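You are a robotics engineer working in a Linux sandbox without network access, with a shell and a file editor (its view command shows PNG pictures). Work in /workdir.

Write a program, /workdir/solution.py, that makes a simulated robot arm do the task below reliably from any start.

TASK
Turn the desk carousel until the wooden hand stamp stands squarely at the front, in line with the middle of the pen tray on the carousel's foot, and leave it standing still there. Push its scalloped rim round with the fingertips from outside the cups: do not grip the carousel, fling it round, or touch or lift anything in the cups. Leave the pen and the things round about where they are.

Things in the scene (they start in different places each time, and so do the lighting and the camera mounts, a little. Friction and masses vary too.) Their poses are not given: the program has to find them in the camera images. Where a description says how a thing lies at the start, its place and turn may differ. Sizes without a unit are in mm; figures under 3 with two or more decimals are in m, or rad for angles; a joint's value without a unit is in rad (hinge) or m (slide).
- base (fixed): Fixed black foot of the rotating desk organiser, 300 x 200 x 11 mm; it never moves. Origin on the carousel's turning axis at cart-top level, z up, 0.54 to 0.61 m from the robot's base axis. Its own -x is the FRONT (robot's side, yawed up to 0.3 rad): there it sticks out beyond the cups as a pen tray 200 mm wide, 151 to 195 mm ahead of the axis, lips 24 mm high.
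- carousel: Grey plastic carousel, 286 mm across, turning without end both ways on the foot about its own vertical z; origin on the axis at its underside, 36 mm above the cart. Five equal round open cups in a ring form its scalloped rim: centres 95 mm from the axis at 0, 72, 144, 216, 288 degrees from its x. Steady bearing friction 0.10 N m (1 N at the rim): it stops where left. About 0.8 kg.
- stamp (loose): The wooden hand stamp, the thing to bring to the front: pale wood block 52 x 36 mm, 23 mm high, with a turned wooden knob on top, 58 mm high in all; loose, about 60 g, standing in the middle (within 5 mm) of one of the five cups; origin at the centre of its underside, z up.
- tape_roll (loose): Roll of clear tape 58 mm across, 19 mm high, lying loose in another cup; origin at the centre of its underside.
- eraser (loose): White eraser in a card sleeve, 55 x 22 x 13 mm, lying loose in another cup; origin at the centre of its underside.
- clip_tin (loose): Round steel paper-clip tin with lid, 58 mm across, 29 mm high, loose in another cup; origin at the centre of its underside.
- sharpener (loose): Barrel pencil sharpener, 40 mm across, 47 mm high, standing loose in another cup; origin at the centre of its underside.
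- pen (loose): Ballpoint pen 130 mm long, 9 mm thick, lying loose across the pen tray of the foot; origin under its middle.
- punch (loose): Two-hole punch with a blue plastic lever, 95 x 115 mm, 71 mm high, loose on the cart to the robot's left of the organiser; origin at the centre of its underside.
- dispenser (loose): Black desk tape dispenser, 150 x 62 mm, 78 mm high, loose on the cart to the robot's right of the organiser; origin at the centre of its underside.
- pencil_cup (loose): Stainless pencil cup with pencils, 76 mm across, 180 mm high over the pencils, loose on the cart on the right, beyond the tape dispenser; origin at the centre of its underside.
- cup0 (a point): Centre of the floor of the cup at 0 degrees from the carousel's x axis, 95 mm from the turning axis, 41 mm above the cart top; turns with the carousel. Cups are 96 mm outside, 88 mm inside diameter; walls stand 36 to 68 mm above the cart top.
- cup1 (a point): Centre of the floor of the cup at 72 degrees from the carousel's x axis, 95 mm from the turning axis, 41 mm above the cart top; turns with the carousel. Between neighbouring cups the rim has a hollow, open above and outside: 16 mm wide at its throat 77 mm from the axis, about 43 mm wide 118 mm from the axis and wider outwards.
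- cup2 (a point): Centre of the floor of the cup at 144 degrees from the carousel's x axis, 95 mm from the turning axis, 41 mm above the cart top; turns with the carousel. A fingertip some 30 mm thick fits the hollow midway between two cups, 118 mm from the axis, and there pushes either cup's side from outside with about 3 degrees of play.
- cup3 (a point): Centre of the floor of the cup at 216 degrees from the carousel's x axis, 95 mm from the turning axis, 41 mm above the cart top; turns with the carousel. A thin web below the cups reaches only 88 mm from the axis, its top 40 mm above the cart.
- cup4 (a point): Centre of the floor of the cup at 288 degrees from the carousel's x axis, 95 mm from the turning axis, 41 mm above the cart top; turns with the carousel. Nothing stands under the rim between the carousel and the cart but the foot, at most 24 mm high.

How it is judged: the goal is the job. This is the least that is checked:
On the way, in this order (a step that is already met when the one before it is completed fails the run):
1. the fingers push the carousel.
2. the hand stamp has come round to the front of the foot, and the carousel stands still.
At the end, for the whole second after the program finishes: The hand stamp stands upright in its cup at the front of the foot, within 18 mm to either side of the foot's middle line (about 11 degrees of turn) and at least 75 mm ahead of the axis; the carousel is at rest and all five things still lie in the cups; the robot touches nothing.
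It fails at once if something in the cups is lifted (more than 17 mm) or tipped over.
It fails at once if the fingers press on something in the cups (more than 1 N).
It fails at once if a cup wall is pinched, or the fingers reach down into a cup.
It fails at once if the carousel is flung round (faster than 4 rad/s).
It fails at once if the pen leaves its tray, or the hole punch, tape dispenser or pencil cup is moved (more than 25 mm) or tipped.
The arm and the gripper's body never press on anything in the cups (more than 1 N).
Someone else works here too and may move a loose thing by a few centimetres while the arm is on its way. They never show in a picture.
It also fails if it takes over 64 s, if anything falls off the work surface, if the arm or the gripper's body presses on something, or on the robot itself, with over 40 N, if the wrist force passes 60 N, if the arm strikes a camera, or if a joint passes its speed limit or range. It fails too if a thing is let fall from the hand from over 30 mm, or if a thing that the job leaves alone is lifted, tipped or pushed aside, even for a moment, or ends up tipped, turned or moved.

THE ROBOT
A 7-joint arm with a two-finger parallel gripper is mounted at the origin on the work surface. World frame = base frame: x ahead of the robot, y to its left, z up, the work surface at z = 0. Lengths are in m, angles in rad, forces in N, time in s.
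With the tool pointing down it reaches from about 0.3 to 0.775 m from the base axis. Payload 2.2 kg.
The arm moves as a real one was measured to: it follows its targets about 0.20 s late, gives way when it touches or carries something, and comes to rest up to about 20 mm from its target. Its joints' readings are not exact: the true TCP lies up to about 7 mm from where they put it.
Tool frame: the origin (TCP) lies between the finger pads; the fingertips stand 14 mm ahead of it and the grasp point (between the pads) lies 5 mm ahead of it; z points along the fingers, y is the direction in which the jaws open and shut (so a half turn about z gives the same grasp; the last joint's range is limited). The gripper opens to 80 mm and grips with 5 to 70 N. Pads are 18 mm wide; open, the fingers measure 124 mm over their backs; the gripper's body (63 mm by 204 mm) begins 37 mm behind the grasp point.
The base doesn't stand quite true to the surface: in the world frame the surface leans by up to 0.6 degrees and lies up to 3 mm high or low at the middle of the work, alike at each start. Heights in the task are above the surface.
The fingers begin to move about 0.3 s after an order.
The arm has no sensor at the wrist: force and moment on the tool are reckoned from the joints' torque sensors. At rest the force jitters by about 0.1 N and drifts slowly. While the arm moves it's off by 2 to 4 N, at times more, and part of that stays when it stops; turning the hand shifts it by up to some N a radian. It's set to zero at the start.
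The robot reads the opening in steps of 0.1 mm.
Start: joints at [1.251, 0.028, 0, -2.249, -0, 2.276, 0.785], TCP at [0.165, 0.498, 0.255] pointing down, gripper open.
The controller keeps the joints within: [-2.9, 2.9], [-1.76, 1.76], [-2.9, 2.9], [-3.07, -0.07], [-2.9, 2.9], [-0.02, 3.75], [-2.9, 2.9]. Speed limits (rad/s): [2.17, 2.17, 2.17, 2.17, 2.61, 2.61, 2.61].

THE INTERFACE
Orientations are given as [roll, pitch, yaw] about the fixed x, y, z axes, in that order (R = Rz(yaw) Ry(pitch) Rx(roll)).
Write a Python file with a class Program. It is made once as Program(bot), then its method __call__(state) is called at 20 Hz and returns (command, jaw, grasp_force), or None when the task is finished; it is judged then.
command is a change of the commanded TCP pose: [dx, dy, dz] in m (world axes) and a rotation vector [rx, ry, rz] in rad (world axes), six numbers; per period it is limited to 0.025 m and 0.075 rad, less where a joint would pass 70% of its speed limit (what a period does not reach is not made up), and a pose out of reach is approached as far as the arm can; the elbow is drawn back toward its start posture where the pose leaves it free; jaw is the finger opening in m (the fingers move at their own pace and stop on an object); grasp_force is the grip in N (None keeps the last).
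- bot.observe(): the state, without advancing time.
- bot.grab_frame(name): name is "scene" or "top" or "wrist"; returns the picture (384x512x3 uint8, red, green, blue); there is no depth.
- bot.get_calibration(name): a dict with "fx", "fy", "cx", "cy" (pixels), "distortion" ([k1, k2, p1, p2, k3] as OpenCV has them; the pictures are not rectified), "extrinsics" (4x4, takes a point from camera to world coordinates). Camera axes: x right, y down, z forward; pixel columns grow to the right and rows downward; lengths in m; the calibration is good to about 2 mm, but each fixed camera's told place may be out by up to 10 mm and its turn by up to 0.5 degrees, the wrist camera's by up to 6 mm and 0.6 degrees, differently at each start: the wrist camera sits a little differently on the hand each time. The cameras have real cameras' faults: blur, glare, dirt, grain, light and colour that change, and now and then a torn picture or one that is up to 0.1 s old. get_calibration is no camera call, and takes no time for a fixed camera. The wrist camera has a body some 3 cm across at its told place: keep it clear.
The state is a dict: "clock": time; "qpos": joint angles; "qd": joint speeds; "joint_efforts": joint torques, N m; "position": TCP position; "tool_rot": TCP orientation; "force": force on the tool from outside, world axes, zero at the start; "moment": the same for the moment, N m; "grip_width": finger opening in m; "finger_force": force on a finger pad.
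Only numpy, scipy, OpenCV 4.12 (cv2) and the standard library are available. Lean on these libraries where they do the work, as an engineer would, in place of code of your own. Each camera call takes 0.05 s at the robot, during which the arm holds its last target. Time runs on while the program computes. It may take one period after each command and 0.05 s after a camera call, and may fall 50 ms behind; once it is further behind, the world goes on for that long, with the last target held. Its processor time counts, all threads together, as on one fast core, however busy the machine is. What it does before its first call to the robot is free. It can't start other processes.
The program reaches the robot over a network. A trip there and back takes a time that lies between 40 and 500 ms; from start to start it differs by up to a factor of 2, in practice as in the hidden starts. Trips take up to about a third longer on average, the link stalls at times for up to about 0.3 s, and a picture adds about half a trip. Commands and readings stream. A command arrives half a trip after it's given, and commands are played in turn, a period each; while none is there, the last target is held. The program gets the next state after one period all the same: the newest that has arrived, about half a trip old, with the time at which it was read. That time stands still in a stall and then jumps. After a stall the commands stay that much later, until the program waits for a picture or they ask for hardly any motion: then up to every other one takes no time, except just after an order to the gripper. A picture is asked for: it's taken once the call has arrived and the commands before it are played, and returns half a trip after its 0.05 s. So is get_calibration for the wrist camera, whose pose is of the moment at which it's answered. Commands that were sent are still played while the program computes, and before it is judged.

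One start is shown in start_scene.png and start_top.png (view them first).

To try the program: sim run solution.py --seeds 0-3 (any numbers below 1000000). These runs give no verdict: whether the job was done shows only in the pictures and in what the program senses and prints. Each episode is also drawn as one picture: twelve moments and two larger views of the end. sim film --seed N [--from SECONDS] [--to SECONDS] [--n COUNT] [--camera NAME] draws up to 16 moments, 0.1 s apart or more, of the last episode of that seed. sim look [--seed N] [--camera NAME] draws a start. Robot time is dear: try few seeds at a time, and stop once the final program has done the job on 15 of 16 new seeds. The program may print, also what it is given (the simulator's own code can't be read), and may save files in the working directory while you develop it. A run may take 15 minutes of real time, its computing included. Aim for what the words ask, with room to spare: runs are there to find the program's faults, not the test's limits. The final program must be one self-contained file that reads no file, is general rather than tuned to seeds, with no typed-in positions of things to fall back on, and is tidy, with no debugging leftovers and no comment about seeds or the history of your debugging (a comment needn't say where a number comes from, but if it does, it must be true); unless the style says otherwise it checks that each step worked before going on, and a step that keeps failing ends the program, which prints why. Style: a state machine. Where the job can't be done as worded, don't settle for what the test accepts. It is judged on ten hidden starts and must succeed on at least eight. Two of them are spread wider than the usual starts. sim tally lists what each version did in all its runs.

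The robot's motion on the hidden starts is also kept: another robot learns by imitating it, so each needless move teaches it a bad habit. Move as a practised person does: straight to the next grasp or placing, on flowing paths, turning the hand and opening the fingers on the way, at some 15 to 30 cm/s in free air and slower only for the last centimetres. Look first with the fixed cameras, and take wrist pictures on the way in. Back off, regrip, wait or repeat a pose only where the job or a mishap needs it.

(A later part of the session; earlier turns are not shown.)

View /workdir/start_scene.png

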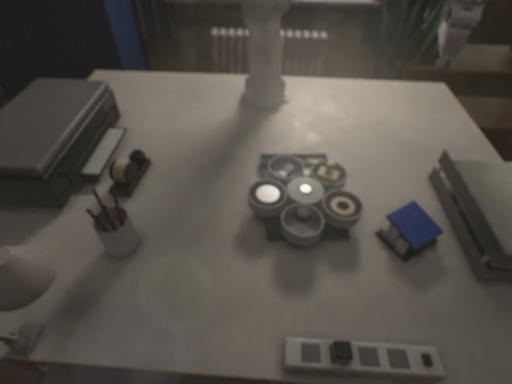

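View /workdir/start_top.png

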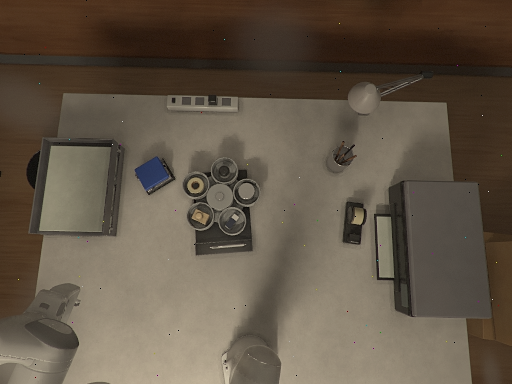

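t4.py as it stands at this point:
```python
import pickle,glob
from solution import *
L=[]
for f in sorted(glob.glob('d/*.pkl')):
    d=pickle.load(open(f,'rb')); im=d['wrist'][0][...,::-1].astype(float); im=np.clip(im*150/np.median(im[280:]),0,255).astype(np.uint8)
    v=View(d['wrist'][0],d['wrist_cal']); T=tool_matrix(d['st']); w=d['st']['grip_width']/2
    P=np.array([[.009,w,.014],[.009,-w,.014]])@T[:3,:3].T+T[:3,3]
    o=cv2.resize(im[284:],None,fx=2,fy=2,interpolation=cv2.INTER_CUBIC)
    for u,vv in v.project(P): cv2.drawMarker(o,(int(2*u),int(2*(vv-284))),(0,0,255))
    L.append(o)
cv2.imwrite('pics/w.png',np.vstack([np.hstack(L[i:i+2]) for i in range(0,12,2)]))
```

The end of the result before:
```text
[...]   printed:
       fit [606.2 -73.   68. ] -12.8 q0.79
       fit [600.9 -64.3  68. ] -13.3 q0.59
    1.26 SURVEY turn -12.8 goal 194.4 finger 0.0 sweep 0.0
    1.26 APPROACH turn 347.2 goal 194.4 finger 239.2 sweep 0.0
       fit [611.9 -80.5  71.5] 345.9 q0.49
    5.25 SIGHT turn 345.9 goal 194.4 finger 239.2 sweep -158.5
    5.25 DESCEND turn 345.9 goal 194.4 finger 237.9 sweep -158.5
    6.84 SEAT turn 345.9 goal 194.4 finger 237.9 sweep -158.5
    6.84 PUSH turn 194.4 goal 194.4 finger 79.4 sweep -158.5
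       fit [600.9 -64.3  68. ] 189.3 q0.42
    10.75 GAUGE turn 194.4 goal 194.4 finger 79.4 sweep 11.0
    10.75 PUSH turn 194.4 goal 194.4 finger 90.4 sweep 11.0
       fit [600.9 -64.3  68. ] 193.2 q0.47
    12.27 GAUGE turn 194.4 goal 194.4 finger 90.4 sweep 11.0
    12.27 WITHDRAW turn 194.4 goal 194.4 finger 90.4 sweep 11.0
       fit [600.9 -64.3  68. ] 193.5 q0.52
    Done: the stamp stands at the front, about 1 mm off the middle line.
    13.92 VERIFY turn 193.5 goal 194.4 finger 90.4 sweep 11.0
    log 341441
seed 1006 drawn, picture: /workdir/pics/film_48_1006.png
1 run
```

```bash
cd /workdir; sim run solution.py --seeds 2000-2007 | tee f1.txt | grep -v "printed"
```

```text
seed 2000: ran (14.92 s, 0.05 s of it while the program computed)
  peaks (forces smoothed over 0.04 s; joint_speed as a share of its limit): {'wrist_N': 7.29, 'joint_speed': 0.54}
    Done: the stamp stands at the front, about 3 mm off the middle line.
seed 2001: ran (12.37 s)
  peaks (forces smoothed over 0.04 s; joint_speed as a share of its limit): {'wrist_N': 2.44, 'joint_speed': 0.5}
    Done: the stamp stands at the front, about 2 mm off the middle line.
seed 2002: ran (11.57 s, 0.07 s of it while the program computed)
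  peaks (forces smoothed over 0.04 s; joint_speed as a share of its limit): {'wrist_N': 3.23, 'joint_speed': 0.43}
    Done: the stamp stands at the front, about 1 mm off the middle line.
seed 2003: ran (14.44 s, 0.1 s of it while the program computed)
  peaks (forces smoothed over 0.04 s; joint_speed as a share of its limit): {'wrist_N': 6.05, 'joint_speed': 0.49}
    Done: the stamp stands at the front, about 0 mm off the middle line.
seed 2004: ran (12.57 s)
  peaks (forces smoothed over 0.04 s; joint_speed as a share of its limit): {'wrist_N': 2.59, 'joint_speed': 0.48}
    Done: the stamp stands at the front, about 3 mm off the middle line.
seed 2005: ran (11.49 s, 0.06 s of it while the program computed)
  peaks (forces smoothed over 0.04 s; joint_speed as a share of its limit): {'wrist_N': 2.86, 'joint_speed': 0.46}
    Done: the stamp stands at the front, about 2 mm off the middle line.
seed 2006: ran (13.49 s, 0.1 s of it while the program computed)
  peaks (forces smoothed over 0.04 s; joint_speed as a share of its limit): {'wrist_N': 4.46, 'joint_speed': 0.52}
    Done: the stamp stands at the front, about 3 mm off the middle line.
seed 2007: ran (11.71 s, 0.06 s of it while the program computed)
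  peaks (forces smoothed over 0.04 s; joint_speed as a share of its limit): {'wrist_N': 2.17, 'joint_speed': 0.5}
    Done: the stamp stands at the front, about 3 mm off the middle line.
seed 2000 drawn, picture: /workdir/pics/film_56_2000.png
seed 2001 drawn, picture: /workdir/pics/film_56_2001.png
seed 2002 drawn, picture: /workdir/pics/film_56_2002.png
seed 2003 drawn, picture: /workdir/pics/film_56_2003.png
seed 2004 drawn, picture: /workdir/pics/film_56_2004.png
seed 2005 drawn, picture: /workdir/pics/film_56_2005.png
seed 2006 drawn, picture: /workdir/pics/film_56_2006.png
seed 2007 drawn, picture: /workdir/pics/film_56_2007.png
8 run
```

```bash
cd /workdir; sim run solution.py --seeds 2008-2015 | tee f2.txt | grep -vE "printed|drawn"; python3 - <<'E'
import cv2,glob,numpy as np
for part in (0,1):
    L=[]
    for s in range(2000+8*part,2008+8*part):
        im=cv2.imread(glob.glob(f'pics/film_*_{s}.png')[0])
        a=cv2.resize(im[50:185,30:270],None,fx=2,fy=2,interpolation=cv2.INTER_CUBIC); b=cv2.resize(im[500:635,930:1170],None,fx=2,fy=2,interpolation=cv2.INTER_CUBIC)
        o=np.hstack([a,b]); cv2.putText(o,str(s),(2,20),0,.7,(0,0,255),2); L.append(o)
    cv2.imwrite(f'pics/end{part}.png',np.vstack([np.hstack(L[i:i+2]) for i in range(0,8,2)]))
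L=[cv2.resize(cv2.imread(glob.glob(f'pics/film_*_{s}.png')[0])[675+130:675+330,760:1060],None,fx=1.6,fy=1.6,interpolation=cv2.INTER_CUBIC) for s in range(2000,2016)]
cv2.imwrite('pics/w.png',np.vstack([np.hstack(L[i:i+4]) for i in range(0,16,4)]))
E
sim tally
```

View /workdir/pics/end0.png

View /workdir/pics/end1.png

View /workdir/pics/w.png

```text
seed 2008: ran (10.78 s, 0.07 s of it while the program computed)
  peaks (forces smoothed over 0.04 s; joint_speed as a share of its limit): {'wrist_N': 2.25, 'joint_speed': 0.49}
    Done: the stamp stands at the front, about 0 mm off the middle line.
seed 2009: ran (13.27 s, 0.07 s of it while the program computed)
  peaks (forces smoothed over 0.04 s; joint_speed as a share of its limit): {'wrist_N': 4.52, 'joint_speed': 0.53}
    Done: the stamp stands at the front, about 6 mm off the middle line.
seed 2010: ran (12.43 s, 0.06 s of it while the program computed)
  peaks (forces smoothed over 0.04 s; joint_speed as a share of its limit): {'wrist_N': 2.47, 'joint_speed': 0.5}
    Done: the stamp stands at the front, about 3 mm off the middle line.
seed 2011: ran (11.69 s, 0.06 s of it while the program computed)
  peaks (forces smoothed over 0.04 s; joint_speed as a share of its limit): {'wrist_N': 2.26, 'joint_speed': 0.5}
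    Done: the stamp stands at the front, about 1 mm off the middle line.
seed 2012: ran (15.84 s, 0.06 s of it while the program computed)
  peaks (forces smoothed over 0.04 s; joint_speed as a share of its limit): {'wrist_N': 4.67, 'joint_speed': 0.54}
    Done: the stamp stands at the front, about 0 mm off the middle line.
seed 2013: ran (13.65 s, 0.09 s of it while the program computed)
  peaks (forces smoothed over 0.04 s; joint_speed as a share of its limit): {'wrist_N': 7.22, 'joint_speed': 0.52}
    Done: the stamp stands at the front, about 1 mm off the middle line.
seed 2014: ran (11.35 s, 0.05 s of it while the program computed)
  peaks (forces smoothed over 0.04 s; joint_speed as a share of its limit): {'wrist_N': 3.9, 'joint_speed': 0.49}
    Done: the stamp stands at the front, about 2 mm off the middle line.
seed 2015: ran (12.48 s, 0.09 s of it while the program computed)
  peaks (forces smoothed over 0.04 s; joint_speed as a share of its limit): {'wrist_N': 2.52, 'joint_speed': 0.47}
    Done: the stamp stands at the front, about 1 mm off the middle line.
8 run
version 1, probe.py: 2 runs, on seeds 0-1; peak wrist force 0 N, highest fall 0 mm, largest shift of a thing to be left alone 0 mm
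version 2, probe.py: 10 runs, on seeds 2-11; peak wrist force 0 N, highest fall 0 mm, largest shift of a thing to be left alone 0 mm
version 3, mt.py: 3 runs, on seeds 0-2; peak wrist force 1 N, highest fall 0 mm, largest shift of a thing to be left alone 0 mm
version 4, dev.py: 3 runs, on seeds 0-2; peak wrist force 13 N, highest fall 0 mm, largest shift of a thing to be left alone 0 mm
version 5, dev.py: 6 runs, on seeds 1-6; peak wrist force 11 N, highest fall 0 mm, largest shift of a thing to be left alone 0 mm
version 6, dev.py: 6 runs, on seeds 2,7-11; peak wrist force 13 N, highest fall 0 mm, largest shift of a thing to be left alone 0 mm
version 7, dev.py: 6 runs, on seeds 2,20-24; peak wrist force 6 N, highest fall 0 mm, largest shift of a thing to be left alone 0 mm
version 8, dev.py: 2 runs, on seeds 21,23; peak wrist force 6 N, highest fall 0 mm, largest shift of a thing to be left alone 0 mm
version 9, solution.py: 8 runs, on seeds 1000-1007; peak wrist force 6 N, highest fall 0 mm, largest shift of a thing to be left alone 0 mm
version 10, dev.py: 1 runs, on seeds 1006; peak wrist force 4 N, highest fall 0 mm, largest shift of a thing to be left alone 0 mm
version 11, dev.py: 1 runs, on seeds 1006; peak wrist force 4 N, highest fall 0 mm, largest shift of a thing to be left alone 0 mm
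version 12, solution.py as it stands: 16 runs, on seeds 2000-2015; peak wrist force 7 N, highest fall 0 mm, largest shift of a thing to be left alone 0 mm
```

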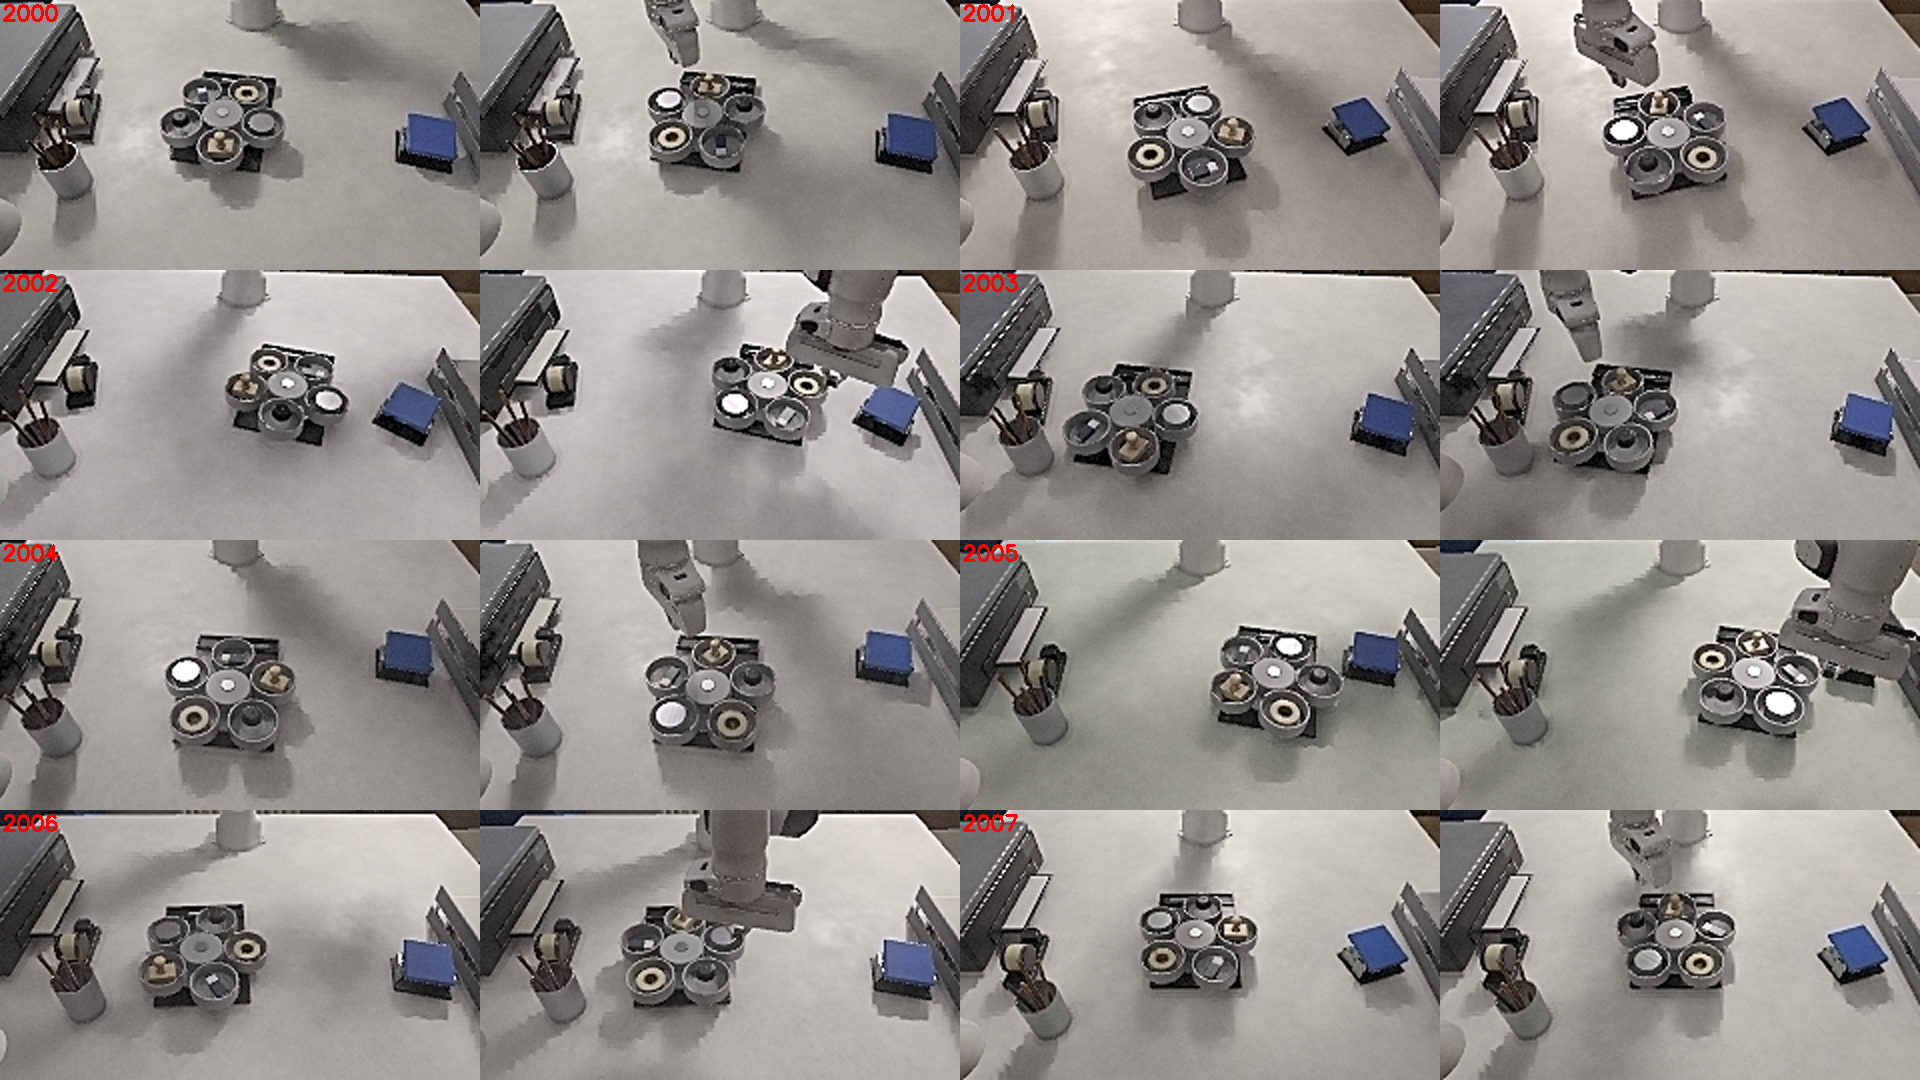

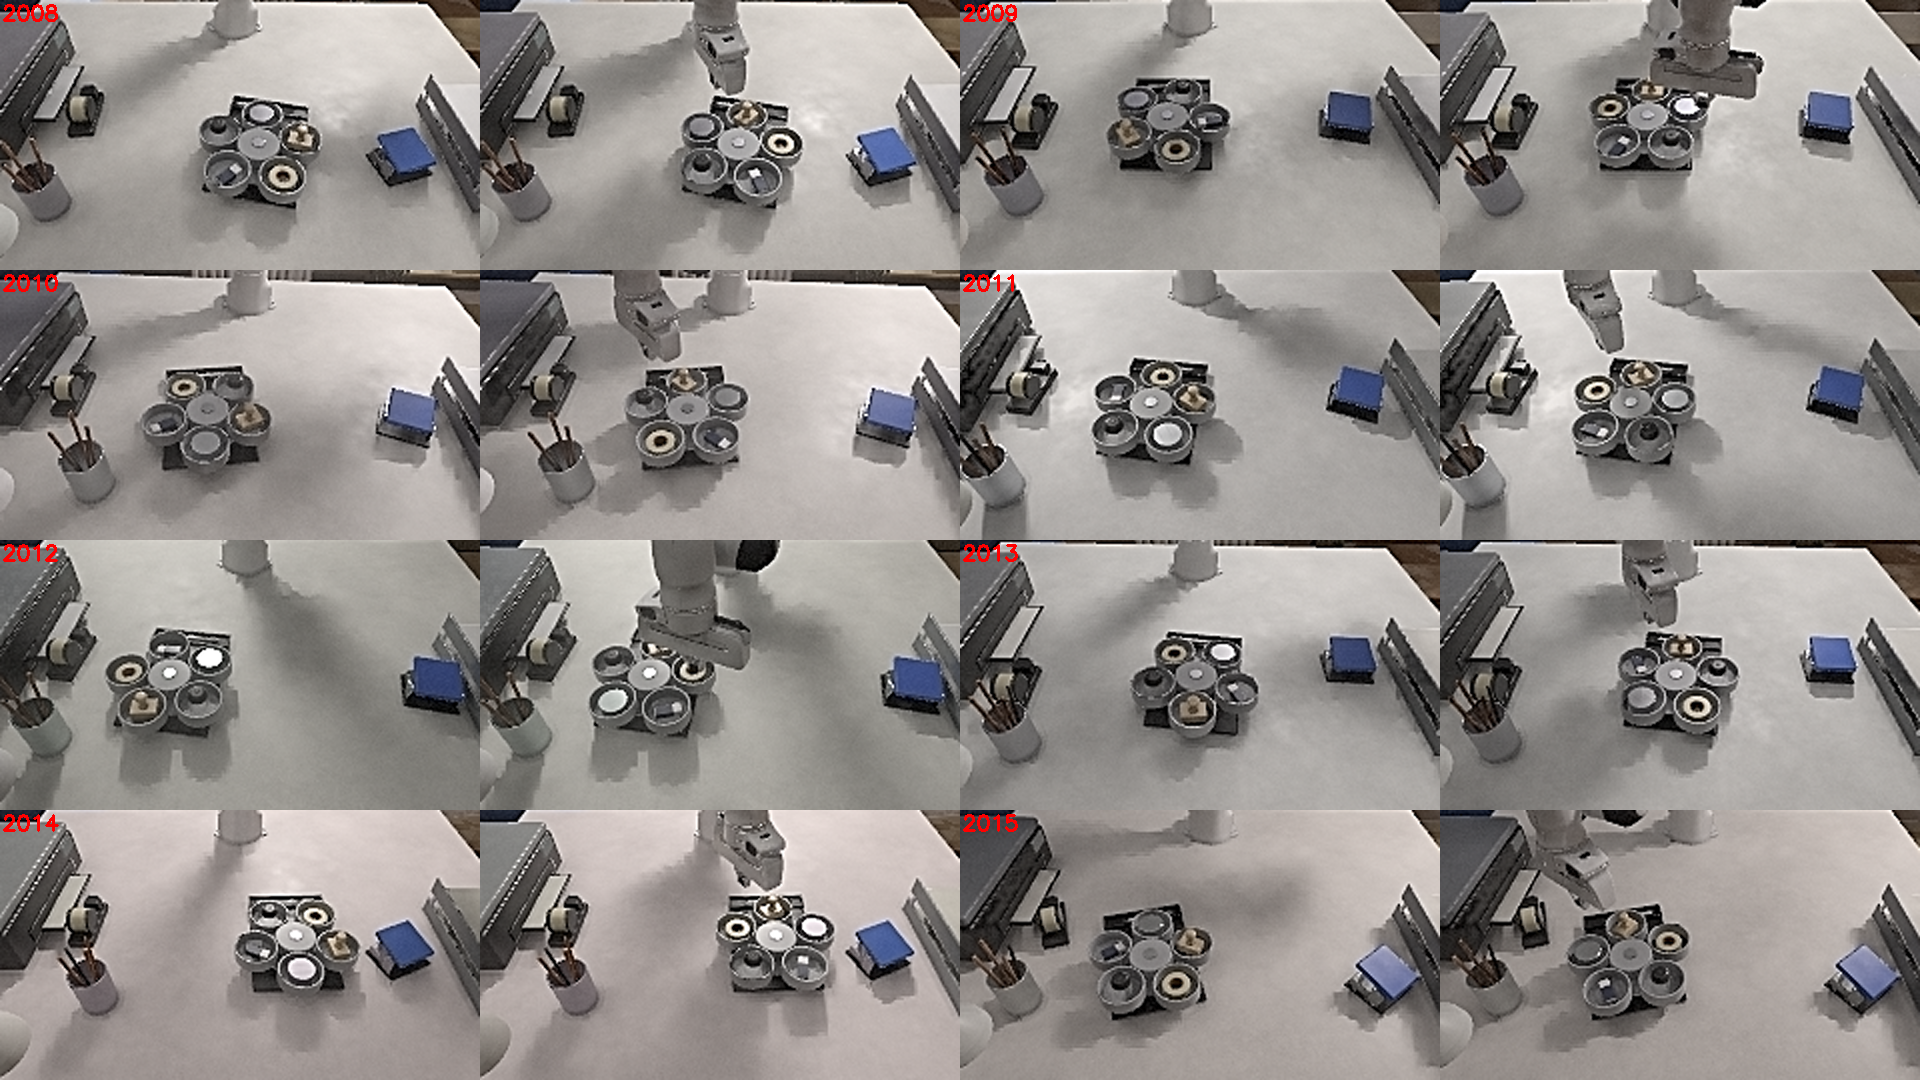

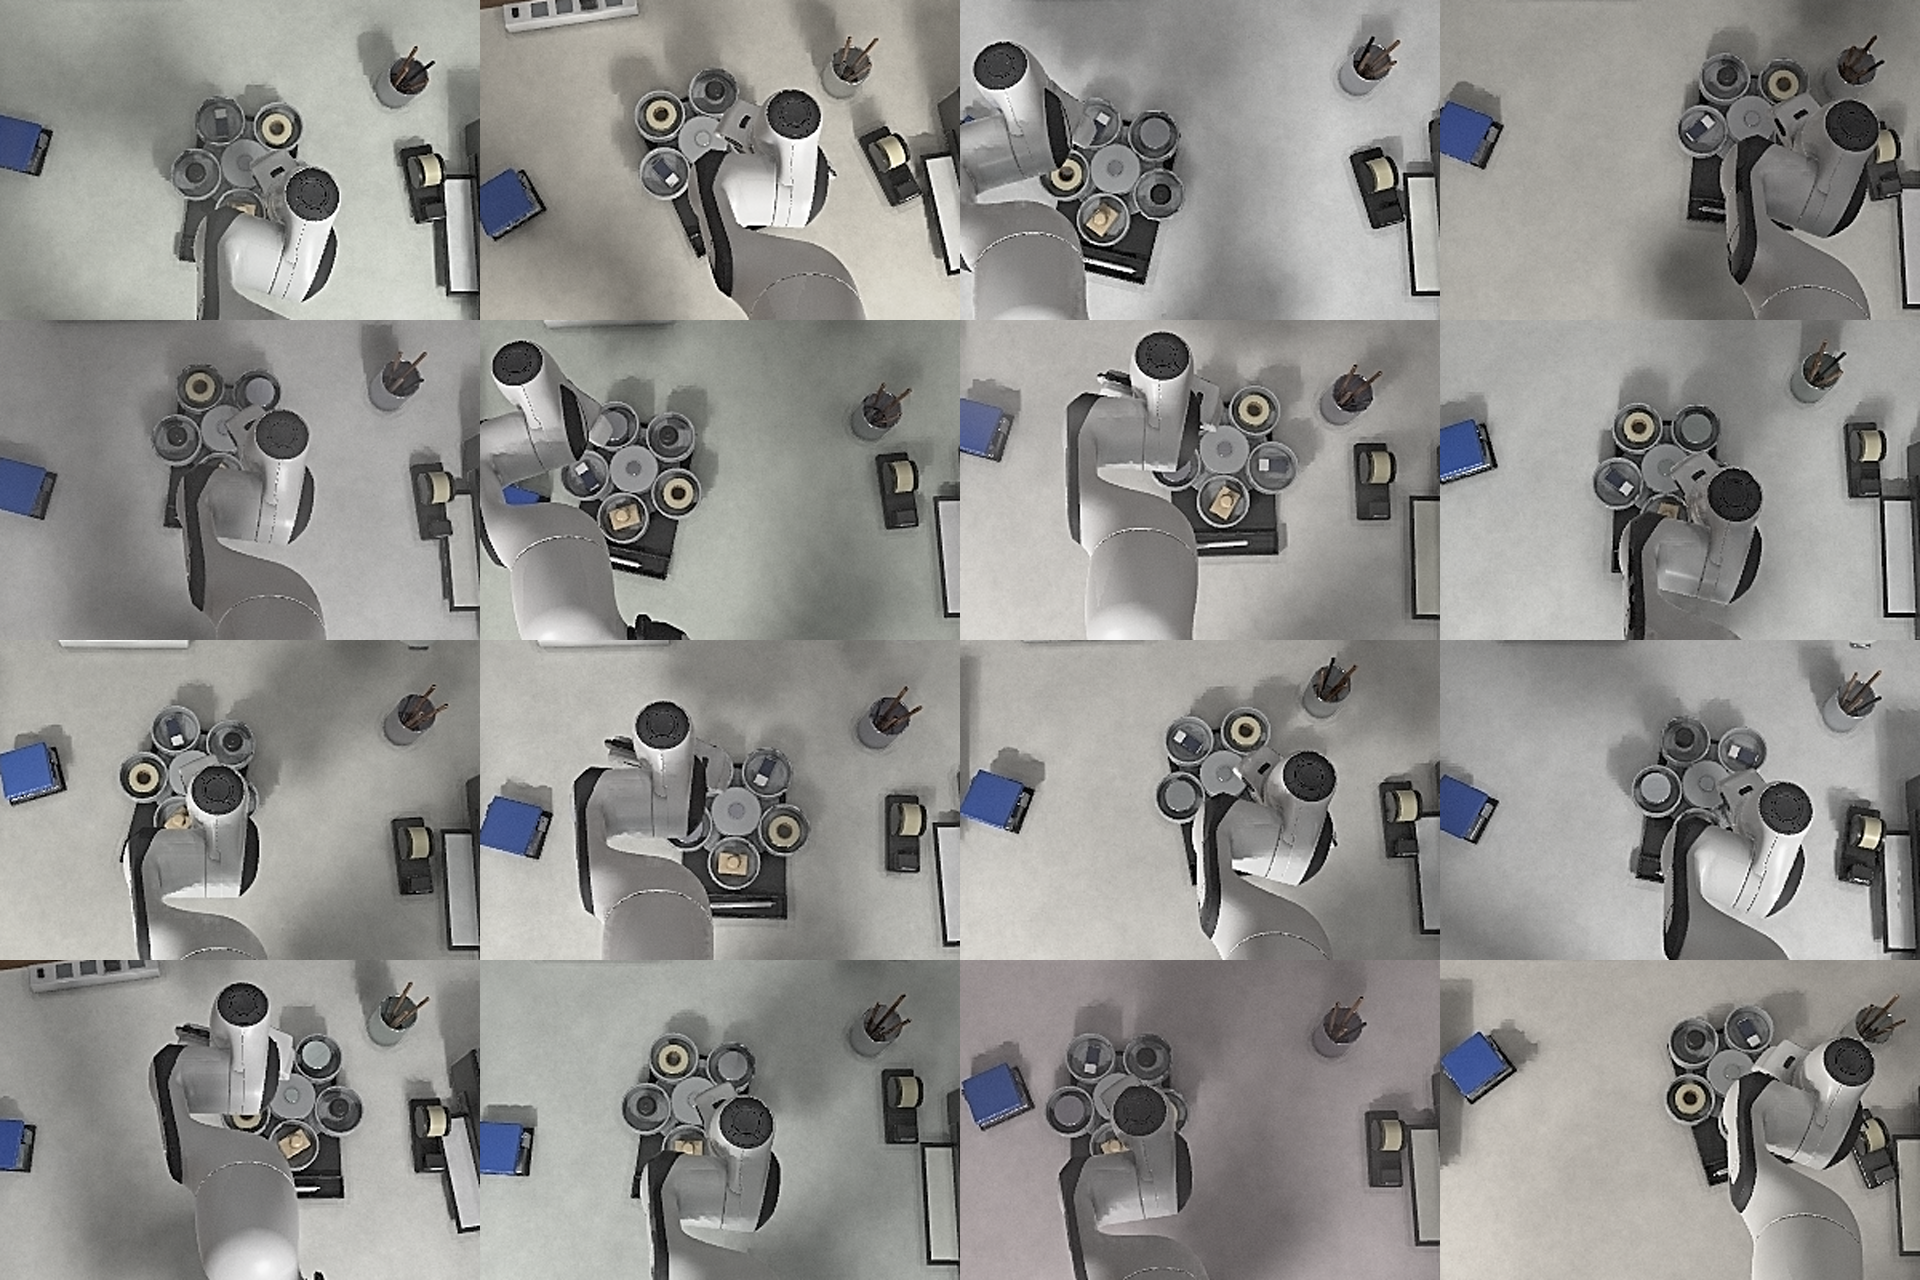

